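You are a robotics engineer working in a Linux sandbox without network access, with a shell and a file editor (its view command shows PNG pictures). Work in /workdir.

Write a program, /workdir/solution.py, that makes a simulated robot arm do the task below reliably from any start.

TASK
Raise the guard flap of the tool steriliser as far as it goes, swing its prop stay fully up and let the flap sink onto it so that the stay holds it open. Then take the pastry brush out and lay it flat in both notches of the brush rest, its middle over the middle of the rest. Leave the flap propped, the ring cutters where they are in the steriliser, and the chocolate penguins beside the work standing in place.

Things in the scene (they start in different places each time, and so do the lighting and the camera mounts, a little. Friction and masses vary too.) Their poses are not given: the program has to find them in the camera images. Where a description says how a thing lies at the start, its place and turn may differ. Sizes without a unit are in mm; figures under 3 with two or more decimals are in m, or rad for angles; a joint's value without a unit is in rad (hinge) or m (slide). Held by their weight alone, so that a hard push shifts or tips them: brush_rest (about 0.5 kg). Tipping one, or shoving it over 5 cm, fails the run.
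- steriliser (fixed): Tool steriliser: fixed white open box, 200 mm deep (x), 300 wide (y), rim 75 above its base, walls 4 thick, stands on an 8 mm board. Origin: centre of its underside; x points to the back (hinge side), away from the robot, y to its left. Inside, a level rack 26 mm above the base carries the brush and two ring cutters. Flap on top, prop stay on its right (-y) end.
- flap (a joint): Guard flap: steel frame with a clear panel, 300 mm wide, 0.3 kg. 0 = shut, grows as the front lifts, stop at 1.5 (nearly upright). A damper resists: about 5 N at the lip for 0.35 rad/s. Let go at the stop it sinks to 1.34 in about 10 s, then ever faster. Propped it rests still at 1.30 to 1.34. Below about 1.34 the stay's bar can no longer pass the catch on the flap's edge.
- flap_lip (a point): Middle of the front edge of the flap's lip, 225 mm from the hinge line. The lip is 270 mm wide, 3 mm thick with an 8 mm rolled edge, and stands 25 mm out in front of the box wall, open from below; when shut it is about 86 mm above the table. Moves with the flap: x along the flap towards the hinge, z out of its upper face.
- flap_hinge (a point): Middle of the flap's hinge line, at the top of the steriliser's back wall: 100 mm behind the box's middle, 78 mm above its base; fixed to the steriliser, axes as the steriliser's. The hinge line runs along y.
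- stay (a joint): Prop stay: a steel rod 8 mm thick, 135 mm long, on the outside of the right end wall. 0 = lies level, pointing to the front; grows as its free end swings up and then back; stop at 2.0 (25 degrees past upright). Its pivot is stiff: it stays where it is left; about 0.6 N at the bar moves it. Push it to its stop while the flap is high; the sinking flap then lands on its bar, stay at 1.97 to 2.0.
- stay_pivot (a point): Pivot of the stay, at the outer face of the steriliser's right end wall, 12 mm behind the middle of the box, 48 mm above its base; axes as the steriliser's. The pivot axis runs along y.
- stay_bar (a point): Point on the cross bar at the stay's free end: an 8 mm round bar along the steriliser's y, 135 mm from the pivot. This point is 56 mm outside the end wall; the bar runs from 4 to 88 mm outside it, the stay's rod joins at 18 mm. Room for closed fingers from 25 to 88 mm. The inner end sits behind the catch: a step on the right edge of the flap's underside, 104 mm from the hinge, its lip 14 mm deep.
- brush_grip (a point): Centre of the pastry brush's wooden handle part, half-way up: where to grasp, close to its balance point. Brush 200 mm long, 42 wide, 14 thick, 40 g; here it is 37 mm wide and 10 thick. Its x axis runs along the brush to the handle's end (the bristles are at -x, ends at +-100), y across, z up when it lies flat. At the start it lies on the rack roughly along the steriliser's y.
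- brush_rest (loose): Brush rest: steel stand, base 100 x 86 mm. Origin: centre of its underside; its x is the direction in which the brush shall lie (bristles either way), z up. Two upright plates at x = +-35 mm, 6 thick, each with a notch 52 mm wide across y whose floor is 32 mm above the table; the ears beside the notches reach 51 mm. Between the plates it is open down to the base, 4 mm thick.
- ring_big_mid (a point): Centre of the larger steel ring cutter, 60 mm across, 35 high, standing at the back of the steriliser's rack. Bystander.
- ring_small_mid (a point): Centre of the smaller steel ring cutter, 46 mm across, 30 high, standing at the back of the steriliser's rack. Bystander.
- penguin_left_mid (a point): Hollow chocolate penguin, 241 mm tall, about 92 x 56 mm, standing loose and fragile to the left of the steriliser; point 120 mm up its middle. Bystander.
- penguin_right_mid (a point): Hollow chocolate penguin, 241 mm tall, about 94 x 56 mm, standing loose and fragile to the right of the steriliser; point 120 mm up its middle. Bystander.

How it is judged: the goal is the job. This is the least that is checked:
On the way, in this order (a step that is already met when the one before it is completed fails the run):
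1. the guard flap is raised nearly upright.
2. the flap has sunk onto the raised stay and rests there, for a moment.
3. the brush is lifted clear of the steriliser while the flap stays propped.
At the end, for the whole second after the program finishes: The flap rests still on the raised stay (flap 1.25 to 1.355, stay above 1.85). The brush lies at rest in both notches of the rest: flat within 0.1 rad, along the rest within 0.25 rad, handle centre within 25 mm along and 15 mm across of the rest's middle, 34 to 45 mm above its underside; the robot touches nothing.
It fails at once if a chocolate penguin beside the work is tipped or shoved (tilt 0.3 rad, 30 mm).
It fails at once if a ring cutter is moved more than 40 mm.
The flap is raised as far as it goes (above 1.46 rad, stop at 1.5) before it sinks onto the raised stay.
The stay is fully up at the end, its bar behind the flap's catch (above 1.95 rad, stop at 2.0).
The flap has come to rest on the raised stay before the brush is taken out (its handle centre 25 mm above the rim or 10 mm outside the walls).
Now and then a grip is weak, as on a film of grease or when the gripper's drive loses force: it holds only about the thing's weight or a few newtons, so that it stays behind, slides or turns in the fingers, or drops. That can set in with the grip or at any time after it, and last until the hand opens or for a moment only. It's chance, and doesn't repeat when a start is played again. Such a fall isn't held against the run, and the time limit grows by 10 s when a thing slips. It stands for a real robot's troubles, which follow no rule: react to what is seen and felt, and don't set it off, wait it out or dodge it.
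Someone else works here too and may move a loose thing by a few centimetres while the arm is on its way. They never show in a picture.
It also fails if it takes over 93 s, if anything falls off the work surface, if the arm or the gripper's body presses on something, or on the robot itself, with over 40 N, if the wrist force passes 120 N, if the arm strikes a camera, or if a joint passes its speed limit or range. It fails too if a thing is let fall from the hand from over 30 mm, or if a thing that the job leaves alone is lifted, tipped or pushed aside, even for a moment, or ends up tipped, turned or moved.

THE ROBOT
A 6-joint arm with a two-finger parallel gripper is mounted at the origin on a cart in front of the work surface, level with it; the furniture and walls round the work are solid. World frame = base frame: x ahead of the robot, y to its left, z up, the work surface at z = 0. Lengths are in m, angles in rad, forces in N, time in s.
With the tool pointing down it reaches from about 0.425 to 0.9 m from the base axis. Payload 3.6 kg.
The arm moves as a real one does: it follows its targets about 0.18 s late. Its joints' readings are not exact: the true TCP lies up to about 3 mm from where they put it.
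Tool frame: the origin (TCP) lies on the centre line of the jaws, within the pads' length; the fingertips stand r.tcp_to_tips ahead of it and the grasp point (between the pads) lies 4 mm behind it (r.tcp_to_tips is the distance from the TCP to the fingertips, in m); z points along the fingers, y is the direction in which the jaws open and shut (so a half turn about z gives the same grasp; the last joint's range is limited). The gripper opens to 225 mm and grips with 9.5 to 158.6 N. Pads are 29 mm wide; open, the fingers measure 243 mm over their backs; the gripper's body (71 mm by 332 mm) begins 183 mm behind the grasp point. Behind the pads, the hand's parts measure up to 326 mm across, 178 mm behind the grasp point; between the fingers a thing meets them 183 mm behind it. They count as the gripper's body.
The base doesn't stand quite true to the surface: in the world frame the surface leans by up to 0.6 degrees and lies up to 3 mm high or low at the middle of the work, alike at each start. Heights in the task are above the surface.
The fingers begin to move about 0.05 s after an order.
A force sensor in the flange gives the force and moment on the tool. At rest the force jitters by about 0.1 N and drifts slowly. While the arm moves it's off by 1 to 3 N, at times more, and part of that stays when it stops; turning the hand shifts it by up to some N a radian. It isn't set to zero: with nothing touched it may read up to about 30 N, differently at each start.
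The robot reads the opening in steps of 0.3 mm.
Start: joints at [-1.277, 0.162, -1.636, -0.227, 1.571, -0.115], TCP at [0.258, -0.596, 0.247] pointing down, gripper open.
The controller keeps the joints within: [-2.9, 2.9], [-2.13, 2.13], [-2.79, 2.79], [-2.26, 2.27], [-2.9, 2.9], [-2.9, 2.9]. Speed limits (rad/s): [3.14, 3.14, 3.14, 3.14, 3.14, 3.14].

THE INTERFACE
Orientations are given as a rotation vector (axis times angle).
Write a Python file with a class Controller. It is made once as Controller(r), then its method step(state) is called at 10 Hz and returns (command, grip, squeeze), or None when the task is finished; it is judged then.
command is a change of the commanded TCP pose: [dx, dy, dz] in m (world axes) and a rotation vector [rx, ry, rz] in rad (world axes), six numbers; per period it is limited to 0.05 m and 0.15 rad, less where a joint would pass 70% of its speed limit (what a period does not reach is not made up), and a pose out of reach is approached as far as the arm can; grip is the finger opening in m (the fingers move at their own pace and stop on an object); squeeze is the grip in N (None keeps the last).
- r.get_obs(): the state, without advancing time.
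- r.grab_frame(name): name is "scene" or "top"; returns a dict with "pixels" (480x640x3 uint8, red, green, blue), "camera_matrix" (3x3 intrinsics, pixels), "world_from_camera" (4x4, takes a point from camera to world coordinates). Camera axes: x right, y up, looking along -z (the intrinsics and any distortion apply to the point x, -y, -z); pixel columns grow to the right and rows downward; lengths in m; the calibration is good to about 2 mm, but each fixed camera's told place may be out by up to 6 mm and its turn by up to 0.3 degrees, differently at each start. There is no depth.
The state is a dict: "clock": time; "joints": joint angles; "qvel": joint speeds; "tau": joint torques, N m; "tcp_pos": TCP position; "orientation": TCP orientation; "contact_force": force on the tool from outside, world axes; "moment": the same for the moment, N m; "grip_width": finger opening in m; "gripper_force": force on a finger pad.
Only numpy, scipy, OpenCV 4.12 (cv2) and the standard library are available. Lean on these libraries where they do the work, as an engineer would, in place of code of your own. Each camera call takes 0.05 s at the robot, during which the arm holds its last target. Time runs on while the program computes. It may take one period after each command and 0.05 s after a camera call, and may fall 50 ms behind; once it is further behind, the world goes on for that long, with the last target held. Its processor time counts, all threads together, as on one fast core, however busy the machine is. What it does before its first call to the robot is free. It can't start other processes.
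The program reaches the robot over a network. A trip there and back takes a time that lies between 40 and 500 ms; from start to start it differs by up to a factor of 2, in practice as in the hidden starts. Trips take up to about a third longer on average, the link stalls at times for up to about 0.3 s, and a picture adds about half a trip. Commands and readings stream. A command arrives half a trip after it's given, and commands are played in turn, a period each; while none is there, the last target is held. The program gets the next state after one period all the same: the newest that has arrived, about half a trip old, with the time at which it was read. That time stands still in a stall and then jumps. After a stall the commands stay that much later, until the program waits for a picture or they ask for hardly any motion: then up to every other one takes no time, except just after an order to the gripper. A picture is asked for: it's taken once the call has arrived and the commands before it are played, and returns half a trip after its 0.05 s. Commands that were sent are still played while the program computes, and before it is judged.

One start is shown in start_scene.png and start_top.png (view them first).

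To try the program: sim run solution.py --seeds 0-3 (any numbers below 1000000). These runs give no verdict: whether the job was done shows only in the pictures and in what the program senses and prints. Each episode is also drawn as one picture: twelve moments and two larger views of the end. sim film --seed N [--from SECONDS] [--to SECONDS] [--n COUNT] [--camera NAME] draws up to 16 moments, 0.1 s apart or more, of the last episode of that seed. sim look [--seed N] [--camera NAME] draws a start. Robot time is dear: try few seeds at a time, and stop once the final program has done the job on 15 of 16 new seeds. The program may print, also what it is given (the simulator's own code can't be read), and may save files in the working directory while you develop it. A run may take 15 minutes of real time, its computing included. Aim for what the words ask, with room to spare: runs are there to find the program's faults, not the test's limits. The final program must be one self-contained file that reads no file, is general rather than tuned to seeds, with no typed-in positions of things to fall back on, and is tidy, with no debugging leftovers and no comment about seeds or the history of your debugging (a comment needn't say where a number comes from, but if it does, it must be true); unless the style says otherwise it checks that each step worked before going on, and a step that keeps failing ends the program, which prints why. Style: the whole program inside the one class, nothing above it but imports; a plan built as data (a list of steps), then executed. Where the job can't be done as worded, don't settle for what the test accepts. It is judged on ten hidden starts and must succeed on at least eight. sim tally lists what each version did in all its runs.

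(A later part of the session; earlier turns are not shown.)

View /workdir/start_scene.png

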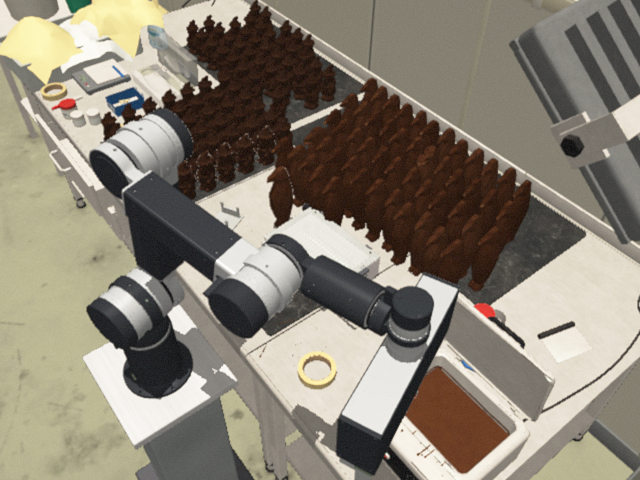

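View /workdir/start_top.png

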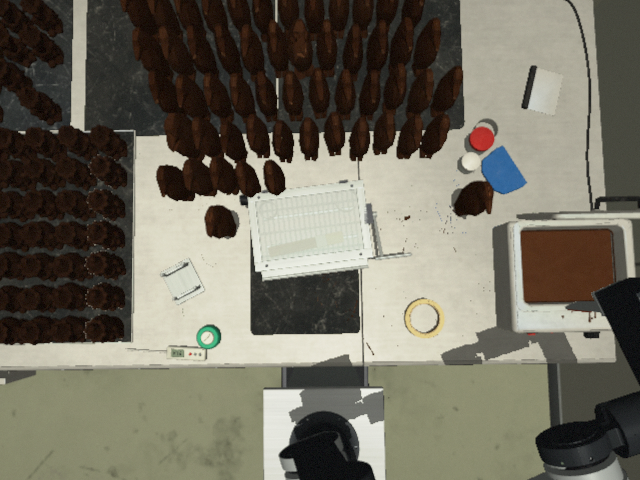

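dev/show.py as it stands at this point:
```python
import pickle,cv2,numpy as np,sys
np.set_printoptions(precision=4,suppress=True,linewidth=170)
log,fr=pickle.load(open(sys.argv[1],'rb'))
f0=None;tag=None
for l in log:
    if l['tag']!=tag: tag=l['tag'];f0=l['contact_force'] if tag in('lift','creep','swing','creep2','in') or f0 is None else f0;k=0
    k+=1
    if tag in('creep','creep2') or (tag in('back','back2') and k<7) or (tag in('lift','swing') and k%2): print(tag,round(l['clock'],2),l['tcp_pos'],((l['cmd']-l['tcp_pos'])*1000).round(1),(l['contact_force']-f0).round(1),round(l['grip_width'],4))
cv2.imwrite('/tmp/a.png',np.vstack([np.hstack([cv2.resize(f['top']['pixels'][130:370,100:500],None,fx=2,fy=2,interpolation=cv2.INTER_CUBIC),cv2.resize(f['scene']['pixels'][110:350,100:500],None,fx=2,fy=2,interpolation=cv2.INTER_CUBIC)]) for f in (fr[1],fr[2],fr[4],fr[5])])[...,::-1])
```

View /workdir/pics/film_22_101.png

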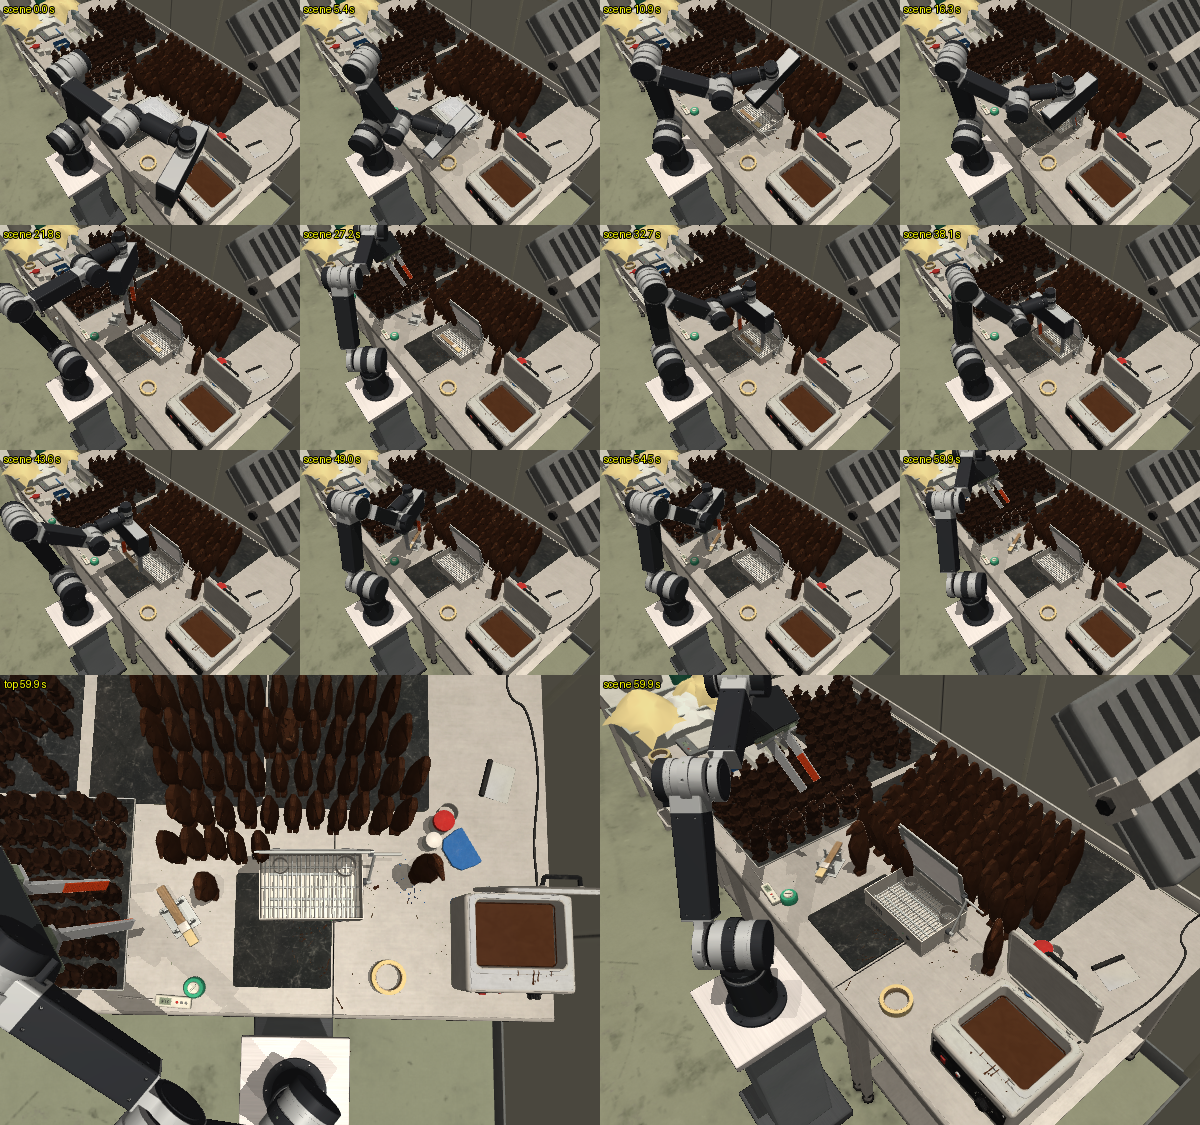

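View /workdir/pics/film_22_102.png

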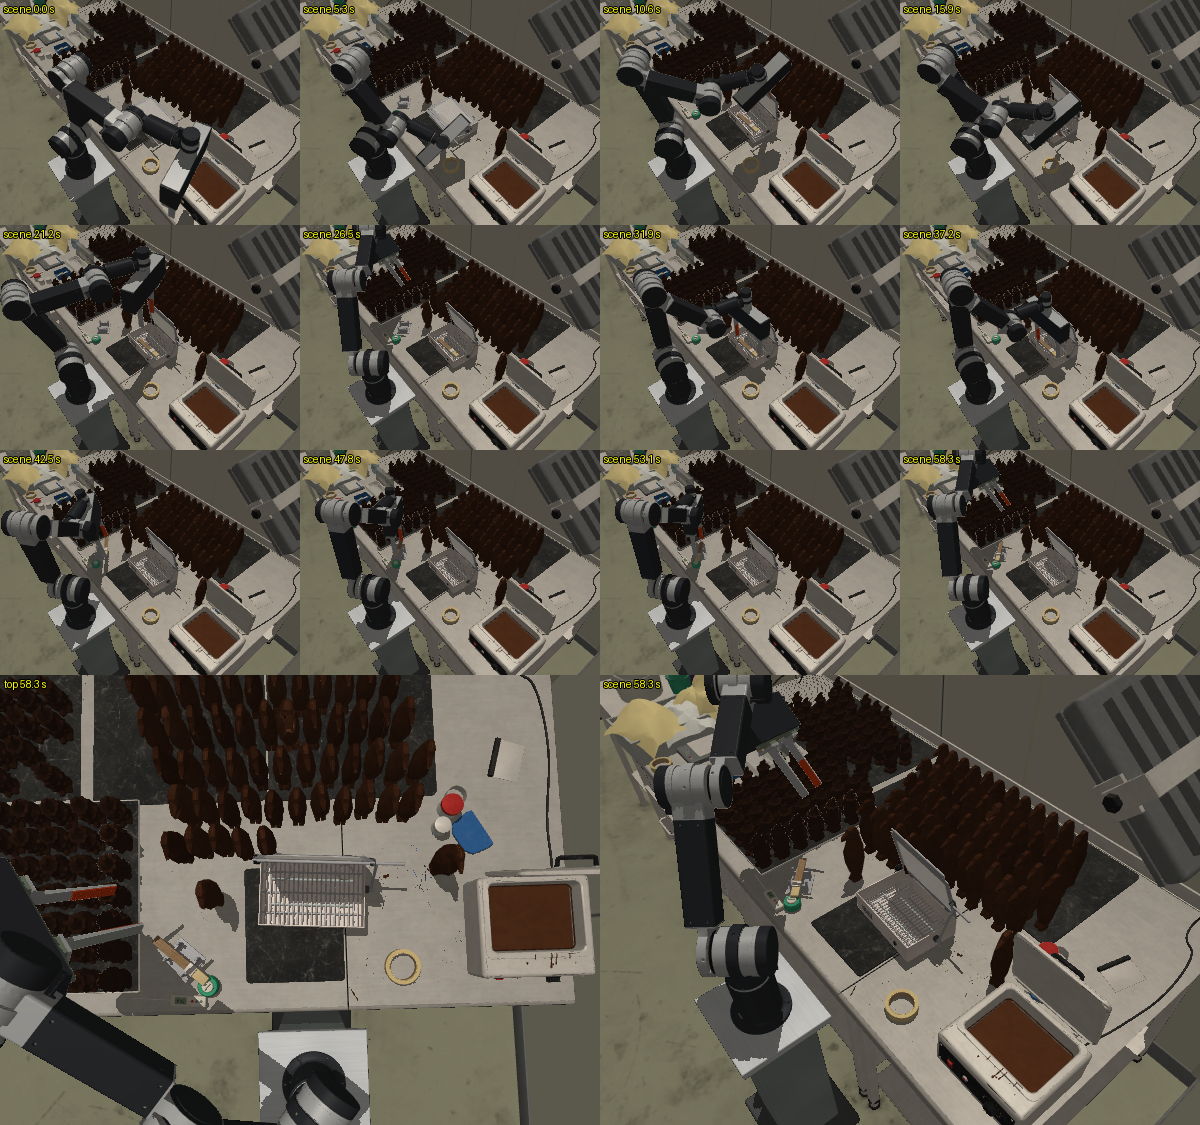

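```bash
cd /workdir && cat > dev/ends.py <<'E'
import sys,glob,cv2,numpy as np
rows=[]
for s in sys.argv[1:]:
    f=sorted(glob.glob(f'/workdir/pics/film_*_{s}.png'),key=lambda p:int(p.split('_')[1]))[-1]
    im=cv2.imread(f)[675:]
    a=im[150:350,110:500]; b=im[120:320,730:1030]
    r=cv2.resize(np.hstack([a,b]),None,fx=2,fy=2,interpolation=cv2.INTER_CUBIC)
    r=np.uint8(255*(r/255.)**0.75)
    cv2.putText(r,s,(5,25),0,0.9,(0,255,255),2); rows.append(r)
cv2.imwrite('/tmp/a.png',np.vstack(rows))
E
python3 dev/ends.py 100 101 102 103
```

View /tmp/a.png

```bash
cd /workdir && sim run solution.py --seeds 104-107
```

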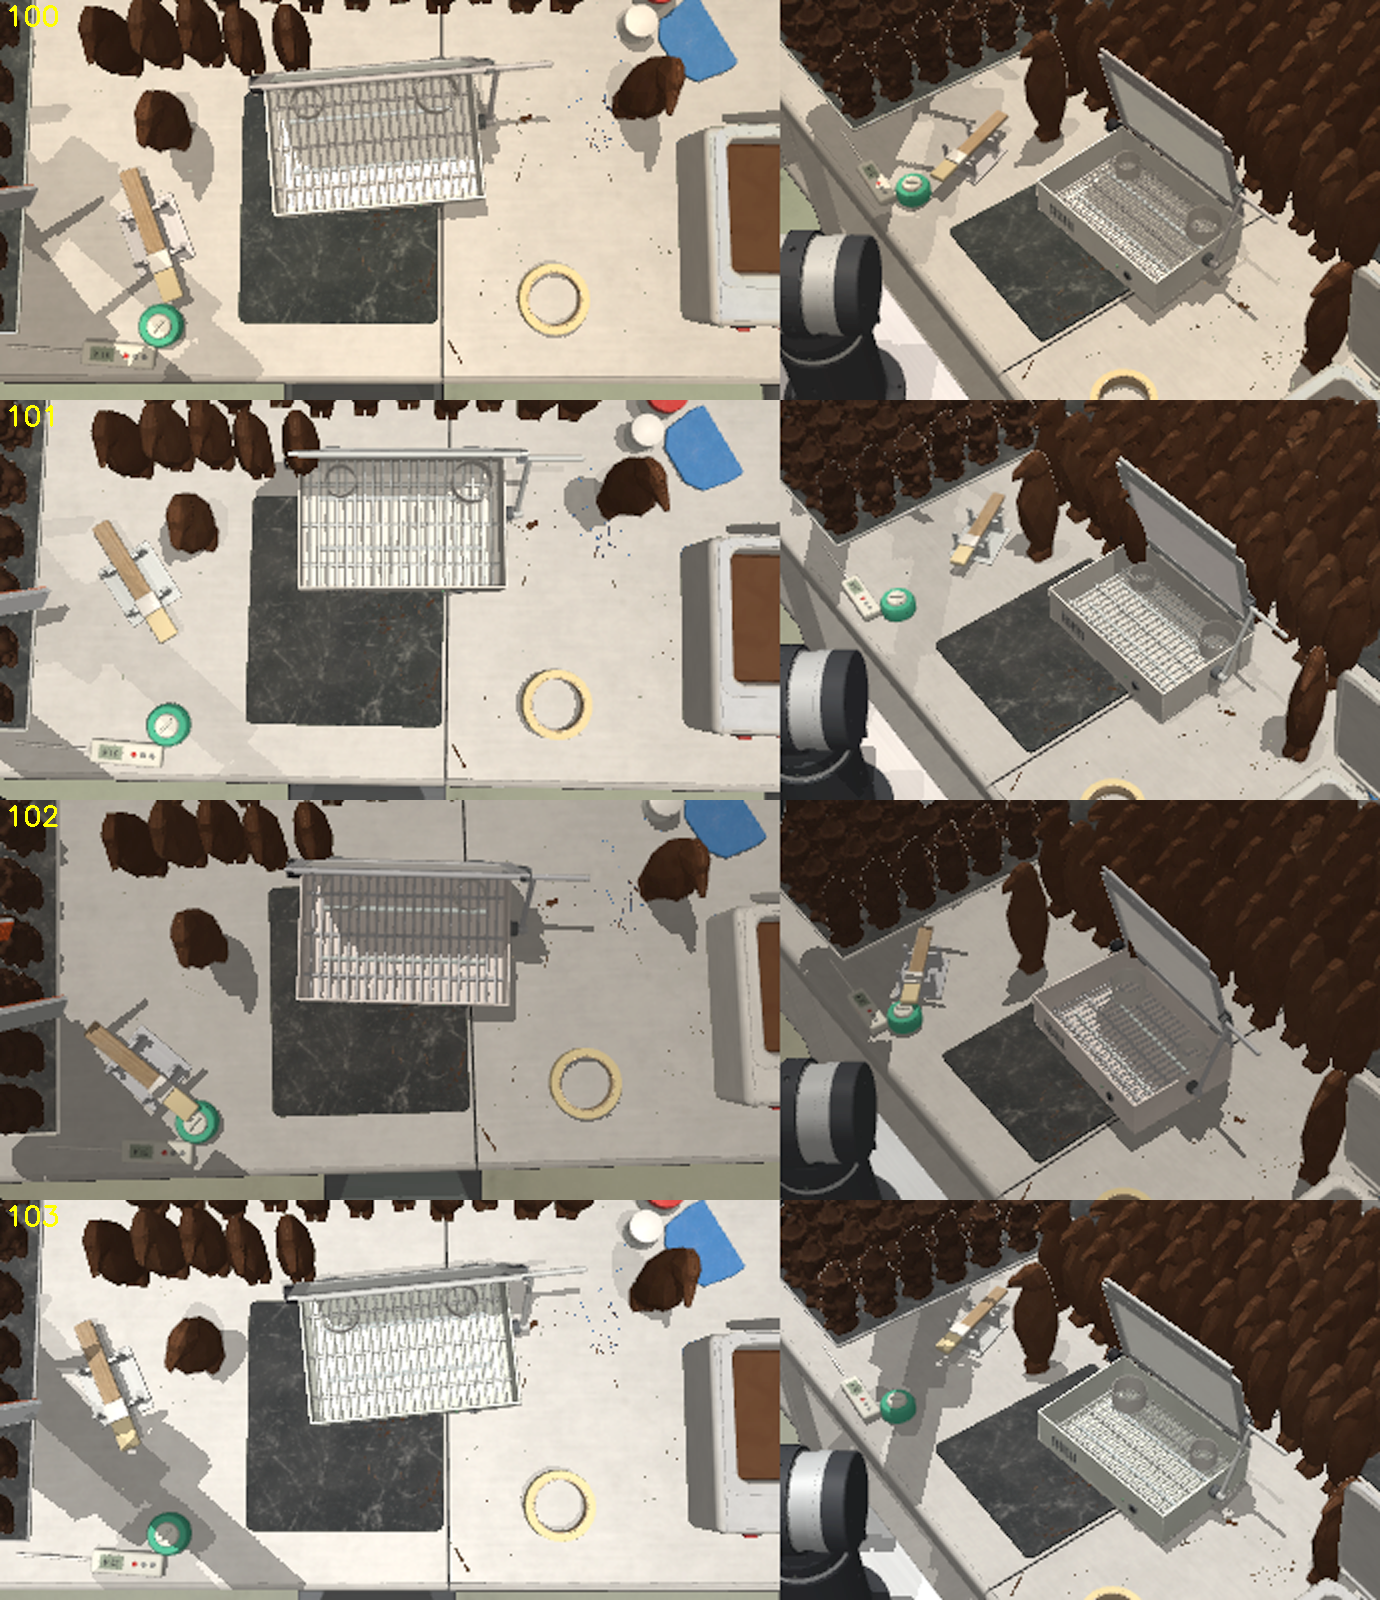

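```text
seed 104: ran (57.03 s, 2.7 s of it while the program computed)
  peaks (forces smoothed over 0.04 s; joint_speed as a share of its limit): {'wrist_N': 31.33, 'joint_speed': 0.46}
  printed:
    The brush lies 2 mm along and -1 mm across from the rest's middle.
    The flap stands at 1.31 rad.
    55.7 s: the flap is propped and the brush lies in the rest.
seed 105: ran (75.85 s, 4.43 s of it while the program computed)
  peaks (forces smoothed over 0.04 s; joint_speed as a share of its limit): {'wrist_N': 33.56, 'joint_speed': 0.46}; upsets: ['brush_rest was moved 29 mm at 59.3 s']
  printed:
    39.2 s: 'pick brush' failed: the brush slipped from the fingers
    43.8 s: 'check brush' failed: the brush is -199 mm along, -249 mm across and 37 mm above the rest's origin, tilted 0.00 rad
    The brush lies 1 mm along and 0 mm across from the rest's middle.
    The flap stands at 1.31 rad.
    74.5 s: the flap is propped and the brush lies in the rest.
seed 106: ran (59.23 s, 2.87 s of it while the program computed)
  peaks (forces smoothed over 0.04 s; joint_speed as a share of its limit): {'wrist_N': 24.81, 'joint_speed': 0.44}
  printed:
    The brush lies 2 mm along and 0 mm across from the rest's middle.
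    The flap stands at 1.34 rad.
    57.9 s: the flap is propped and the brush lies in the rest.
seed 107: ran (60.34 s, 2.73 s of it while the program computed)
  peaks (forces smoothed over 0.04 s; joint_speed as a share of its limit): {'wrist_N': 32.98, 'joint_speed': 0.48}
  printed:
    The brush lies -13 mm along and -1 mm across from the rest's middle.
    The flap stands at 1.31 rad.
    59.0 s: the flap is propped and the brush lies in the rest.
seed 104 drawn, picture: /workdir/pics/film_26_104.png
seed 105 drawn, picture: /workdir/pics/film_26_105.png
seed 106 drawn, picture: /workdir/pics/film_26_106.png
seed 107 drawn, picture: /workdir/pics/film_26_107.png
4 run
```

```bash
cd /workdir && python3 dev/ends.py 104 105 106 107; sim film --seed 105 --from 36 --to 41 --n 12 --camera scene; sim tally | tail -3
```

View /tmp/a.png

```text
picture: /workdir/pics/part_2_105.png
version 8, dev/dbg.py: 1 runs, on seeds 3; peak wrist force 20 N, highest fall 0 mm, largest shift of a thing to be left alone 0 mm
version 9, dev/dbg.py: 1 runs, on seeds 3; peak wrist force 32 N, highest fall 24 mm, largest shift of a thing to be left alone 0 mm
version 10, solution.py as it stands: 8 runs, on seeds 100-107; peak wrist force 36 N, highest fall 1 mm, largest shift of a thing to be left alone 0 mm
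```

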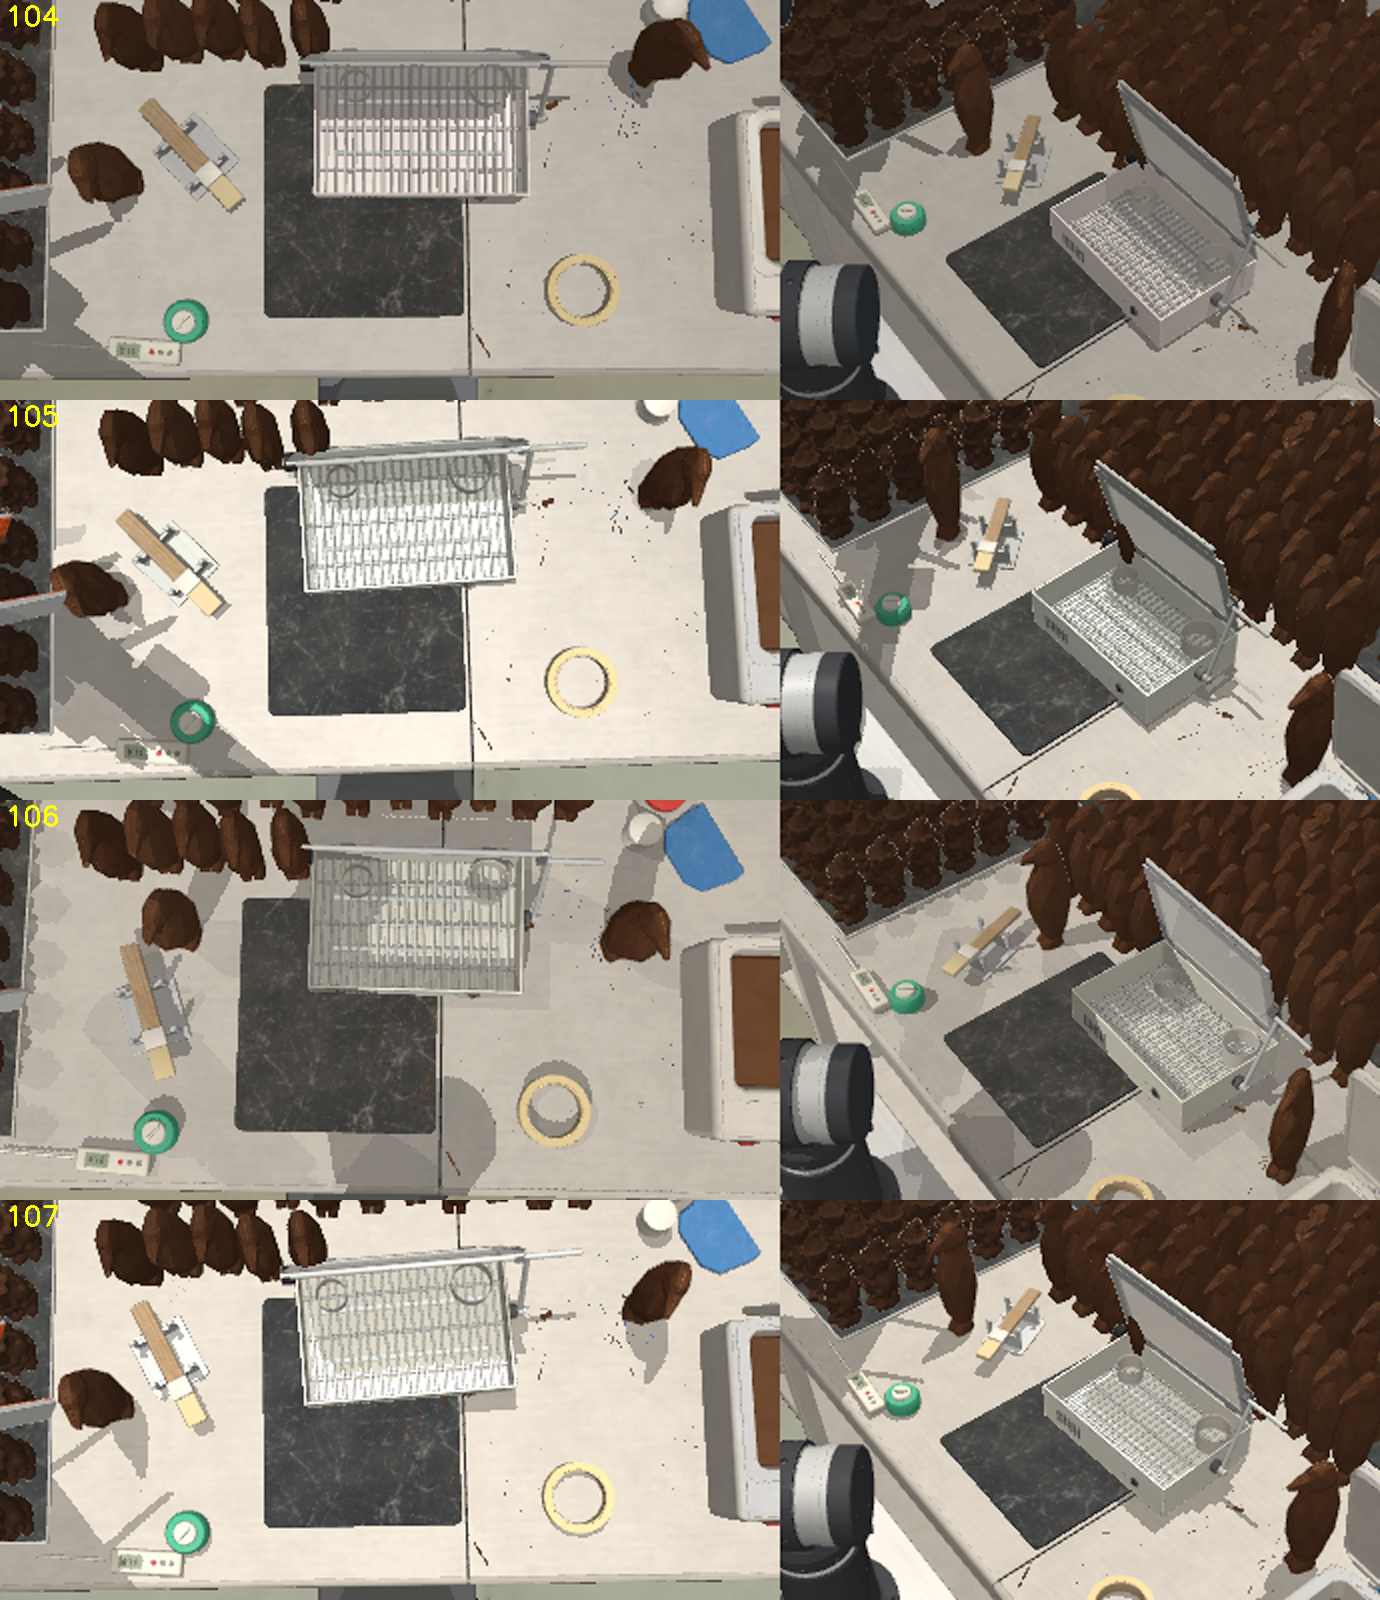

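View /workdir/pics/part_2_105.png

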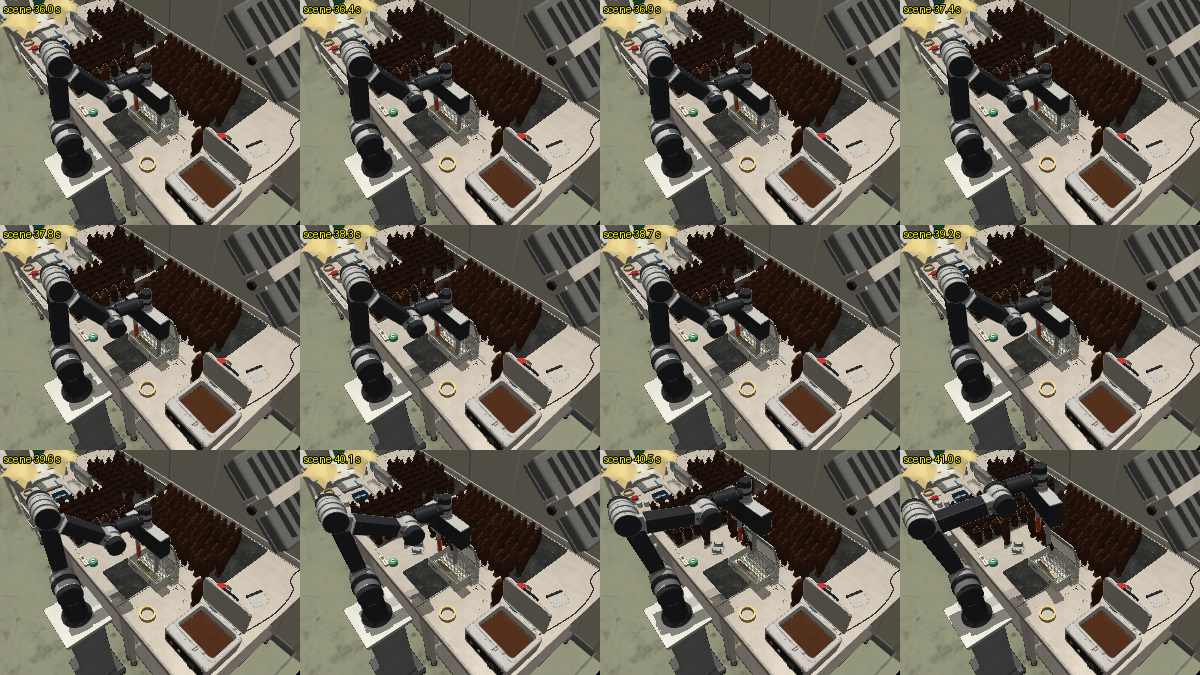

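```bash
cd /workdir && sim run solution.py --seeds 108-111 && python3 dev/ends.py 108 109 110 111
```

View /tmp/a.png

```text
seed 108: ran (62.18 s, 3.53 s of it while the program computed)
  peaks (forces smoothed over 0.04 s; joint_speed as a share of its limit): {'wrist_N': 30.04, 'joint_speed': 0.45}; upsets: ['brush_rest was moved 27 mm at 44.2 s']
  printed:
    The brush lies 0 mm along and 0 mm across from the rest's middle.
    The flap stands at 1.31 rad.
    60.8 s: the flap is propped and the brush lies in the rest.
seed 109: ran (60.48 s, 2.68 s of it while the program computed)
  peaks (forces smoothed over 0.04 s; joint_speed as a share of its limit): {'wrist_N': 32.94, 'joint_speed': 0.46}
  printed:
    The brush lies 2 mm along and -0 mm across from the rest's middle.
    The flap stands at 1.34 rad.
    59.1 s: the flap is propped and the brush lies in the rest.
seed 110: ran (56.54 s, 2.49 s of it while the program computed)
  peaks (forces smoothed over 0.04 s; joint_speed as a share of its limit): {'wrist_N': 22.83, 'joint_speed': 0.47}
  printed:
    The brush lies 1 mm along and -0 mm across from the rest's middle.
    The flap stands at 1.34 rad.
    55.2 s: the flap is propped and the brush lies in the rest.
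seed 111: ran (59.91 s, 2.6 s of it while the program computed)
  peaks (forces smoothed over 0.04 s; joint_speed as a share of its limit): {'wrist_N': 32.57, 'joint_speed': 0.47}
  printed:
    The brush lies 2 mm along and -1 mm across from the rest's middle.
    The flap stands at 1.30 rad.
    58.6 s: the flap is propped and the brush lies in the rest.
seed 108 drawn, picture: /workdir/pics/film_30_108.png
seed 109 drawn, picture: /workdir/pics/film_30_109.png
seed 110 drawn, picture: /workdir/pics/film_30_110.png
seed 111 drawn, picture: /workdir/pics/film_30_111.png
4 run
```

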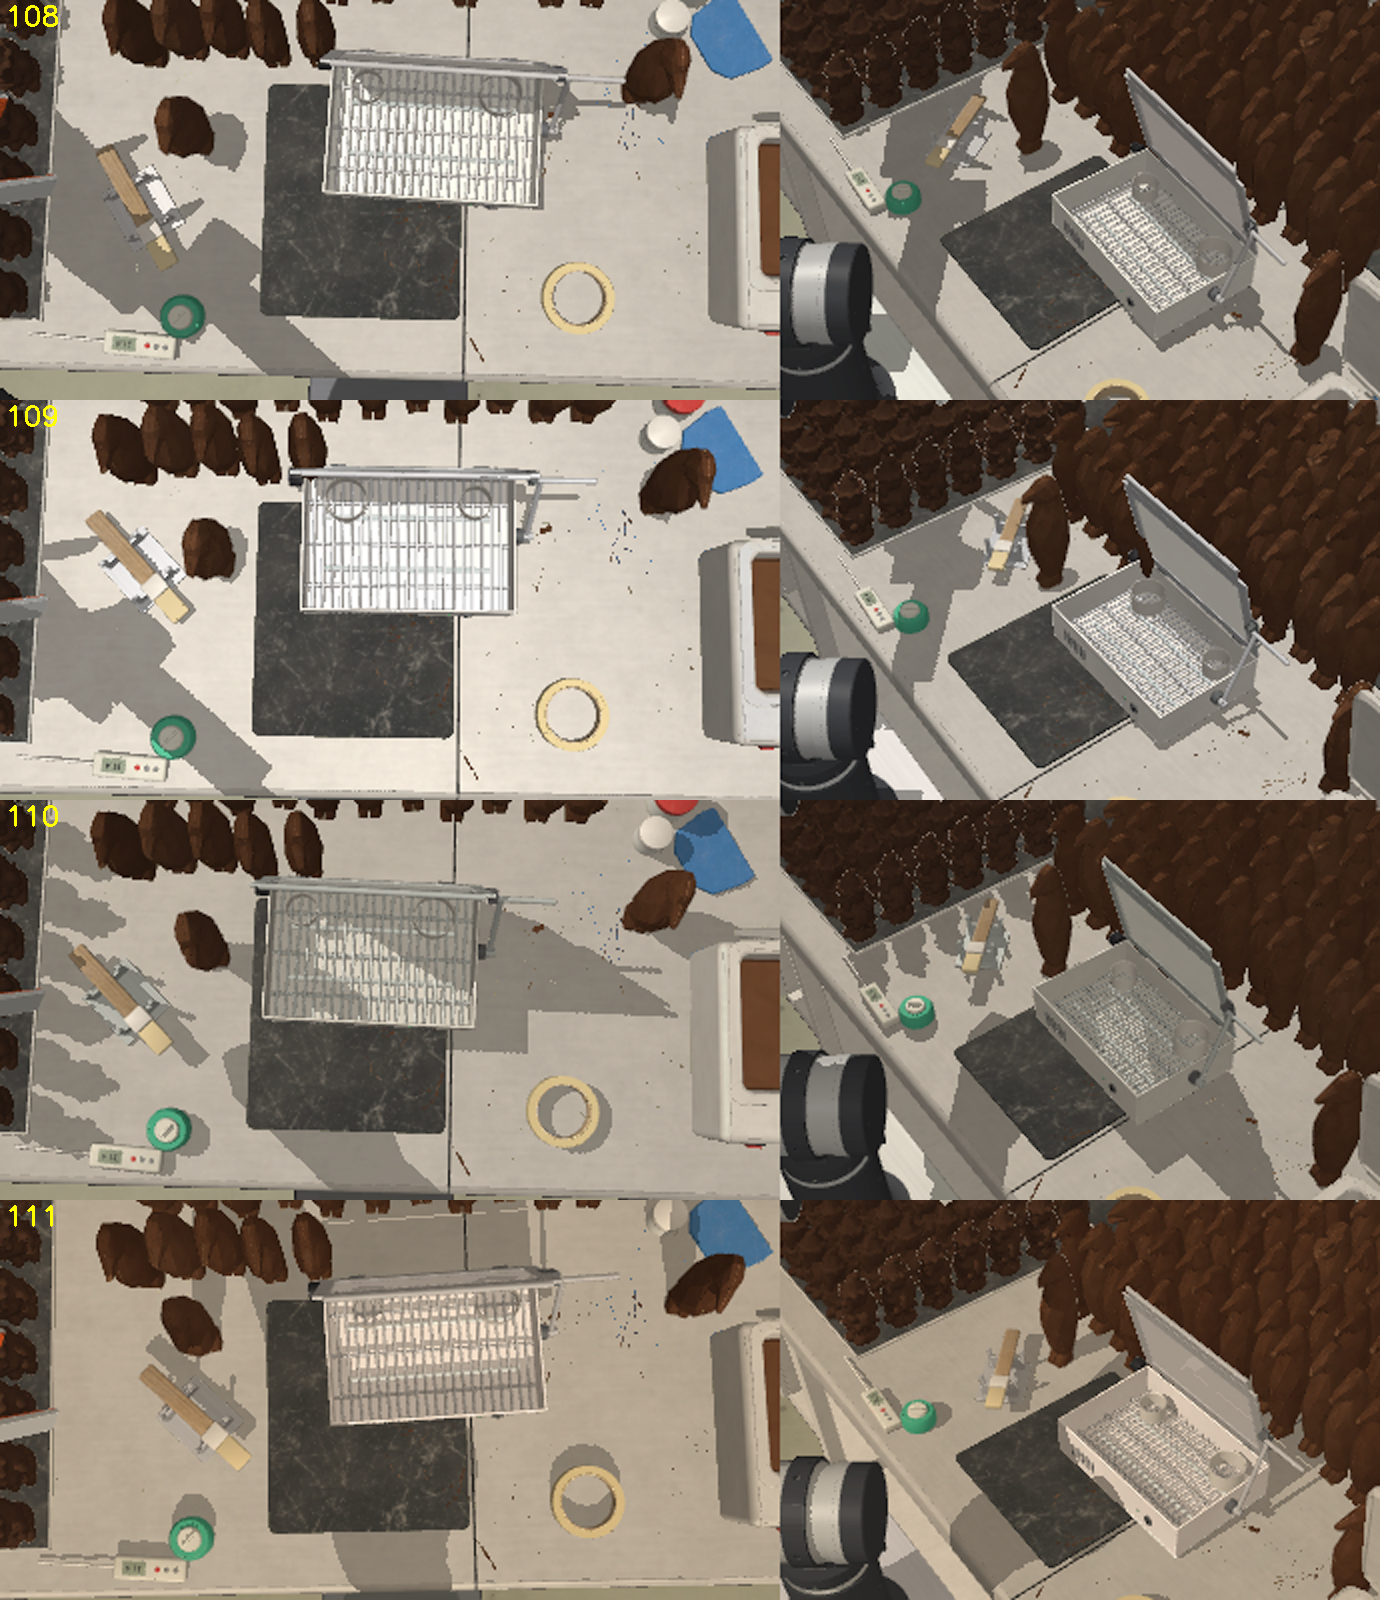

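```bash
cd /workdir && sim run solution.py --seeds 112-115 && python3 dev/ends.py 112 113 114 115; sim tally
```

View /tmp/a.png

```text
seed 112: ran (57.03 s, 2.48 s of it while the program computed)
  peaks (forces smoothed over 0.04 s; joint_speed as a share of its limit): {'wrist_N': 37.38, 'joint_speed': 0.47}
  printed:
    The brush lies 3 mm along and 1 mm across from the rest's middle.
    The flap stands at 1.31 rad.
    55.7 s: the flap is propped and the brush lies in the rest.
seed 113: ran (59.81 s, 2.33 s of it while the program computed)
  peaks (forces smoothed over 0.04 s; joint_speed as a share of its limit): {'wrist_N': 33.53, 'joint_speed': 0.47}
  printed:
    The brush lies 2 mm along and -1 mm across from the rest's middle.
    The flap stands at 1.31 rad.
    58.4 s: the flap is propped and the brush lies in the rest.
seed 114: ran (74.96 s, 3.42 s of it while the program computed)
  peaks (forces smoothed over 0.04 s; joint_speed as a share of its limit): {'wrist_N': 29.07, 'joint_speed': 0.47}
  printed:
    38.7 s: 'pick brush' failed: the brush slipped from the fingers
    43.6 s: 'check brush' failed: the brush is -93 mm along, -428 mm across and 35 mm above the rest's origin, tilted 0.00 rad
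    The brush lies -0 mm along and -1 mm across from the rest's middle.
    The flap stands at 1.30 rad.
    73.6 s: the flap is propped and the brush lies in the rest.
seed 115: ran (60.05 s, 2.07 s of it while the program computed)
  peaks (forces smoothed over 0.04 s; joint_speed as a share of its limit): {'wrist_N': 32.27, 'joint_speed': 0.47}
  printed:
    The brush lies -12 mm along and -0 mm across from the rest's middle.
    The flap stands at 1.31 rad.
    58.7 s: the flap is propped and the brush lies in the rest.
seed 112 drawn, picture: /workdir/pics/film_34_112.png
seed 113 drawn, picture: /workdir/pics/film_34_113.png
seed 114 drawn, picture: /workdir/pics/film_34_114.png
seed 115 drawn, picture: /workdir/pics/film_34_115.png
4 run
version 1, dev/probe.py: 1 runs, on seeds 0; peak wrist force 2 N, highest fall 0 mm, largest shift of a thing to be left alone 0 mm
version 2, dev/s1.py: 1 runs, on seeds 0; peak wrist force 56 N, highest fall 0 mm, largest shift of a thing to be left alone 0 mm
version 3, dev/dbg.py: 1 runs, on seeds 0; peak wrist force 41 N, highest fall 0 mm, largest shift of a thing to be left alone 0 mm
version 4, dev/dbg.py: 4 runs, on seeds 8-9,14,20; peak wrist force 51 N, highest fall 1 mm, largest shift of a thing to be left alone 0 mm
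version 5, dev/dbg.py: 4 runs, on seeds 9,14,23,25; peak wrist force 124 N, highest fall 1 mm, largest shift of a thing to be left alone 0 mm
version 6, dev/dbg.py: 4 runs, on seeds 14-15,23,25; peak wrist force 31 N, highest fall 1 mm, largest shift of a thing to be left alone 0 mm
version 7, dev/dbg.py: 1 runs, on seeds 3; peak wrist force 20 N, highest fall 0 mm, largest shift of a thing to be left alone 0 mm
version 8, dev/dbg.py: 1 runs, on seeds 3; peak wrist force 20 N, highest fall 0 mm, largest shift of a thing to be left alone 0 mm
version 9, dev/dbg.py: 1 runs, on seeds 3; peak wrist force 32 N, highest fall 24 mm, largest shift of a thing to be left alone 0 mm
version 10, solution.py as it stands: 16 runs, on seeds 100-115; peak wrist force 37 N, highest fall 1 mm, largest shift of a thing to be left alone 0 mm
```

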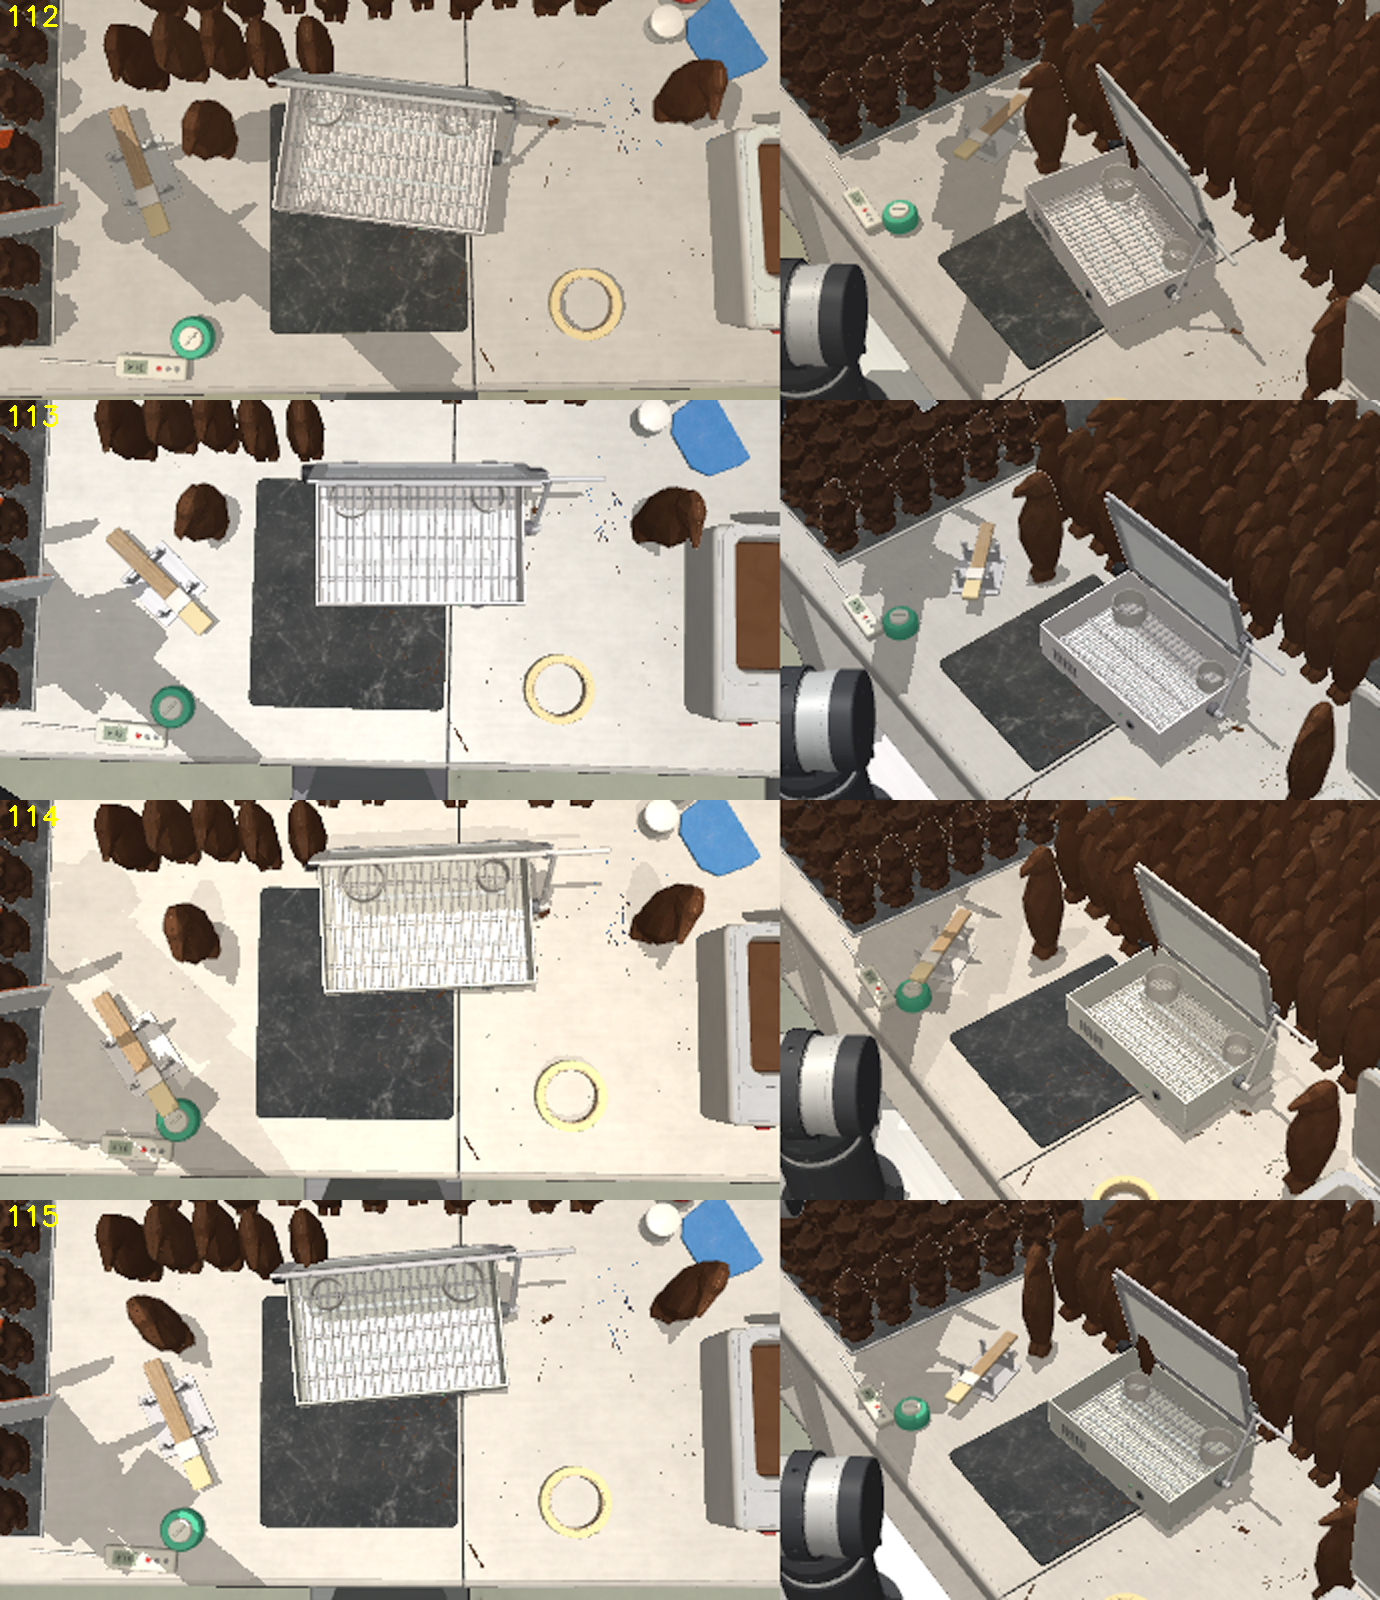

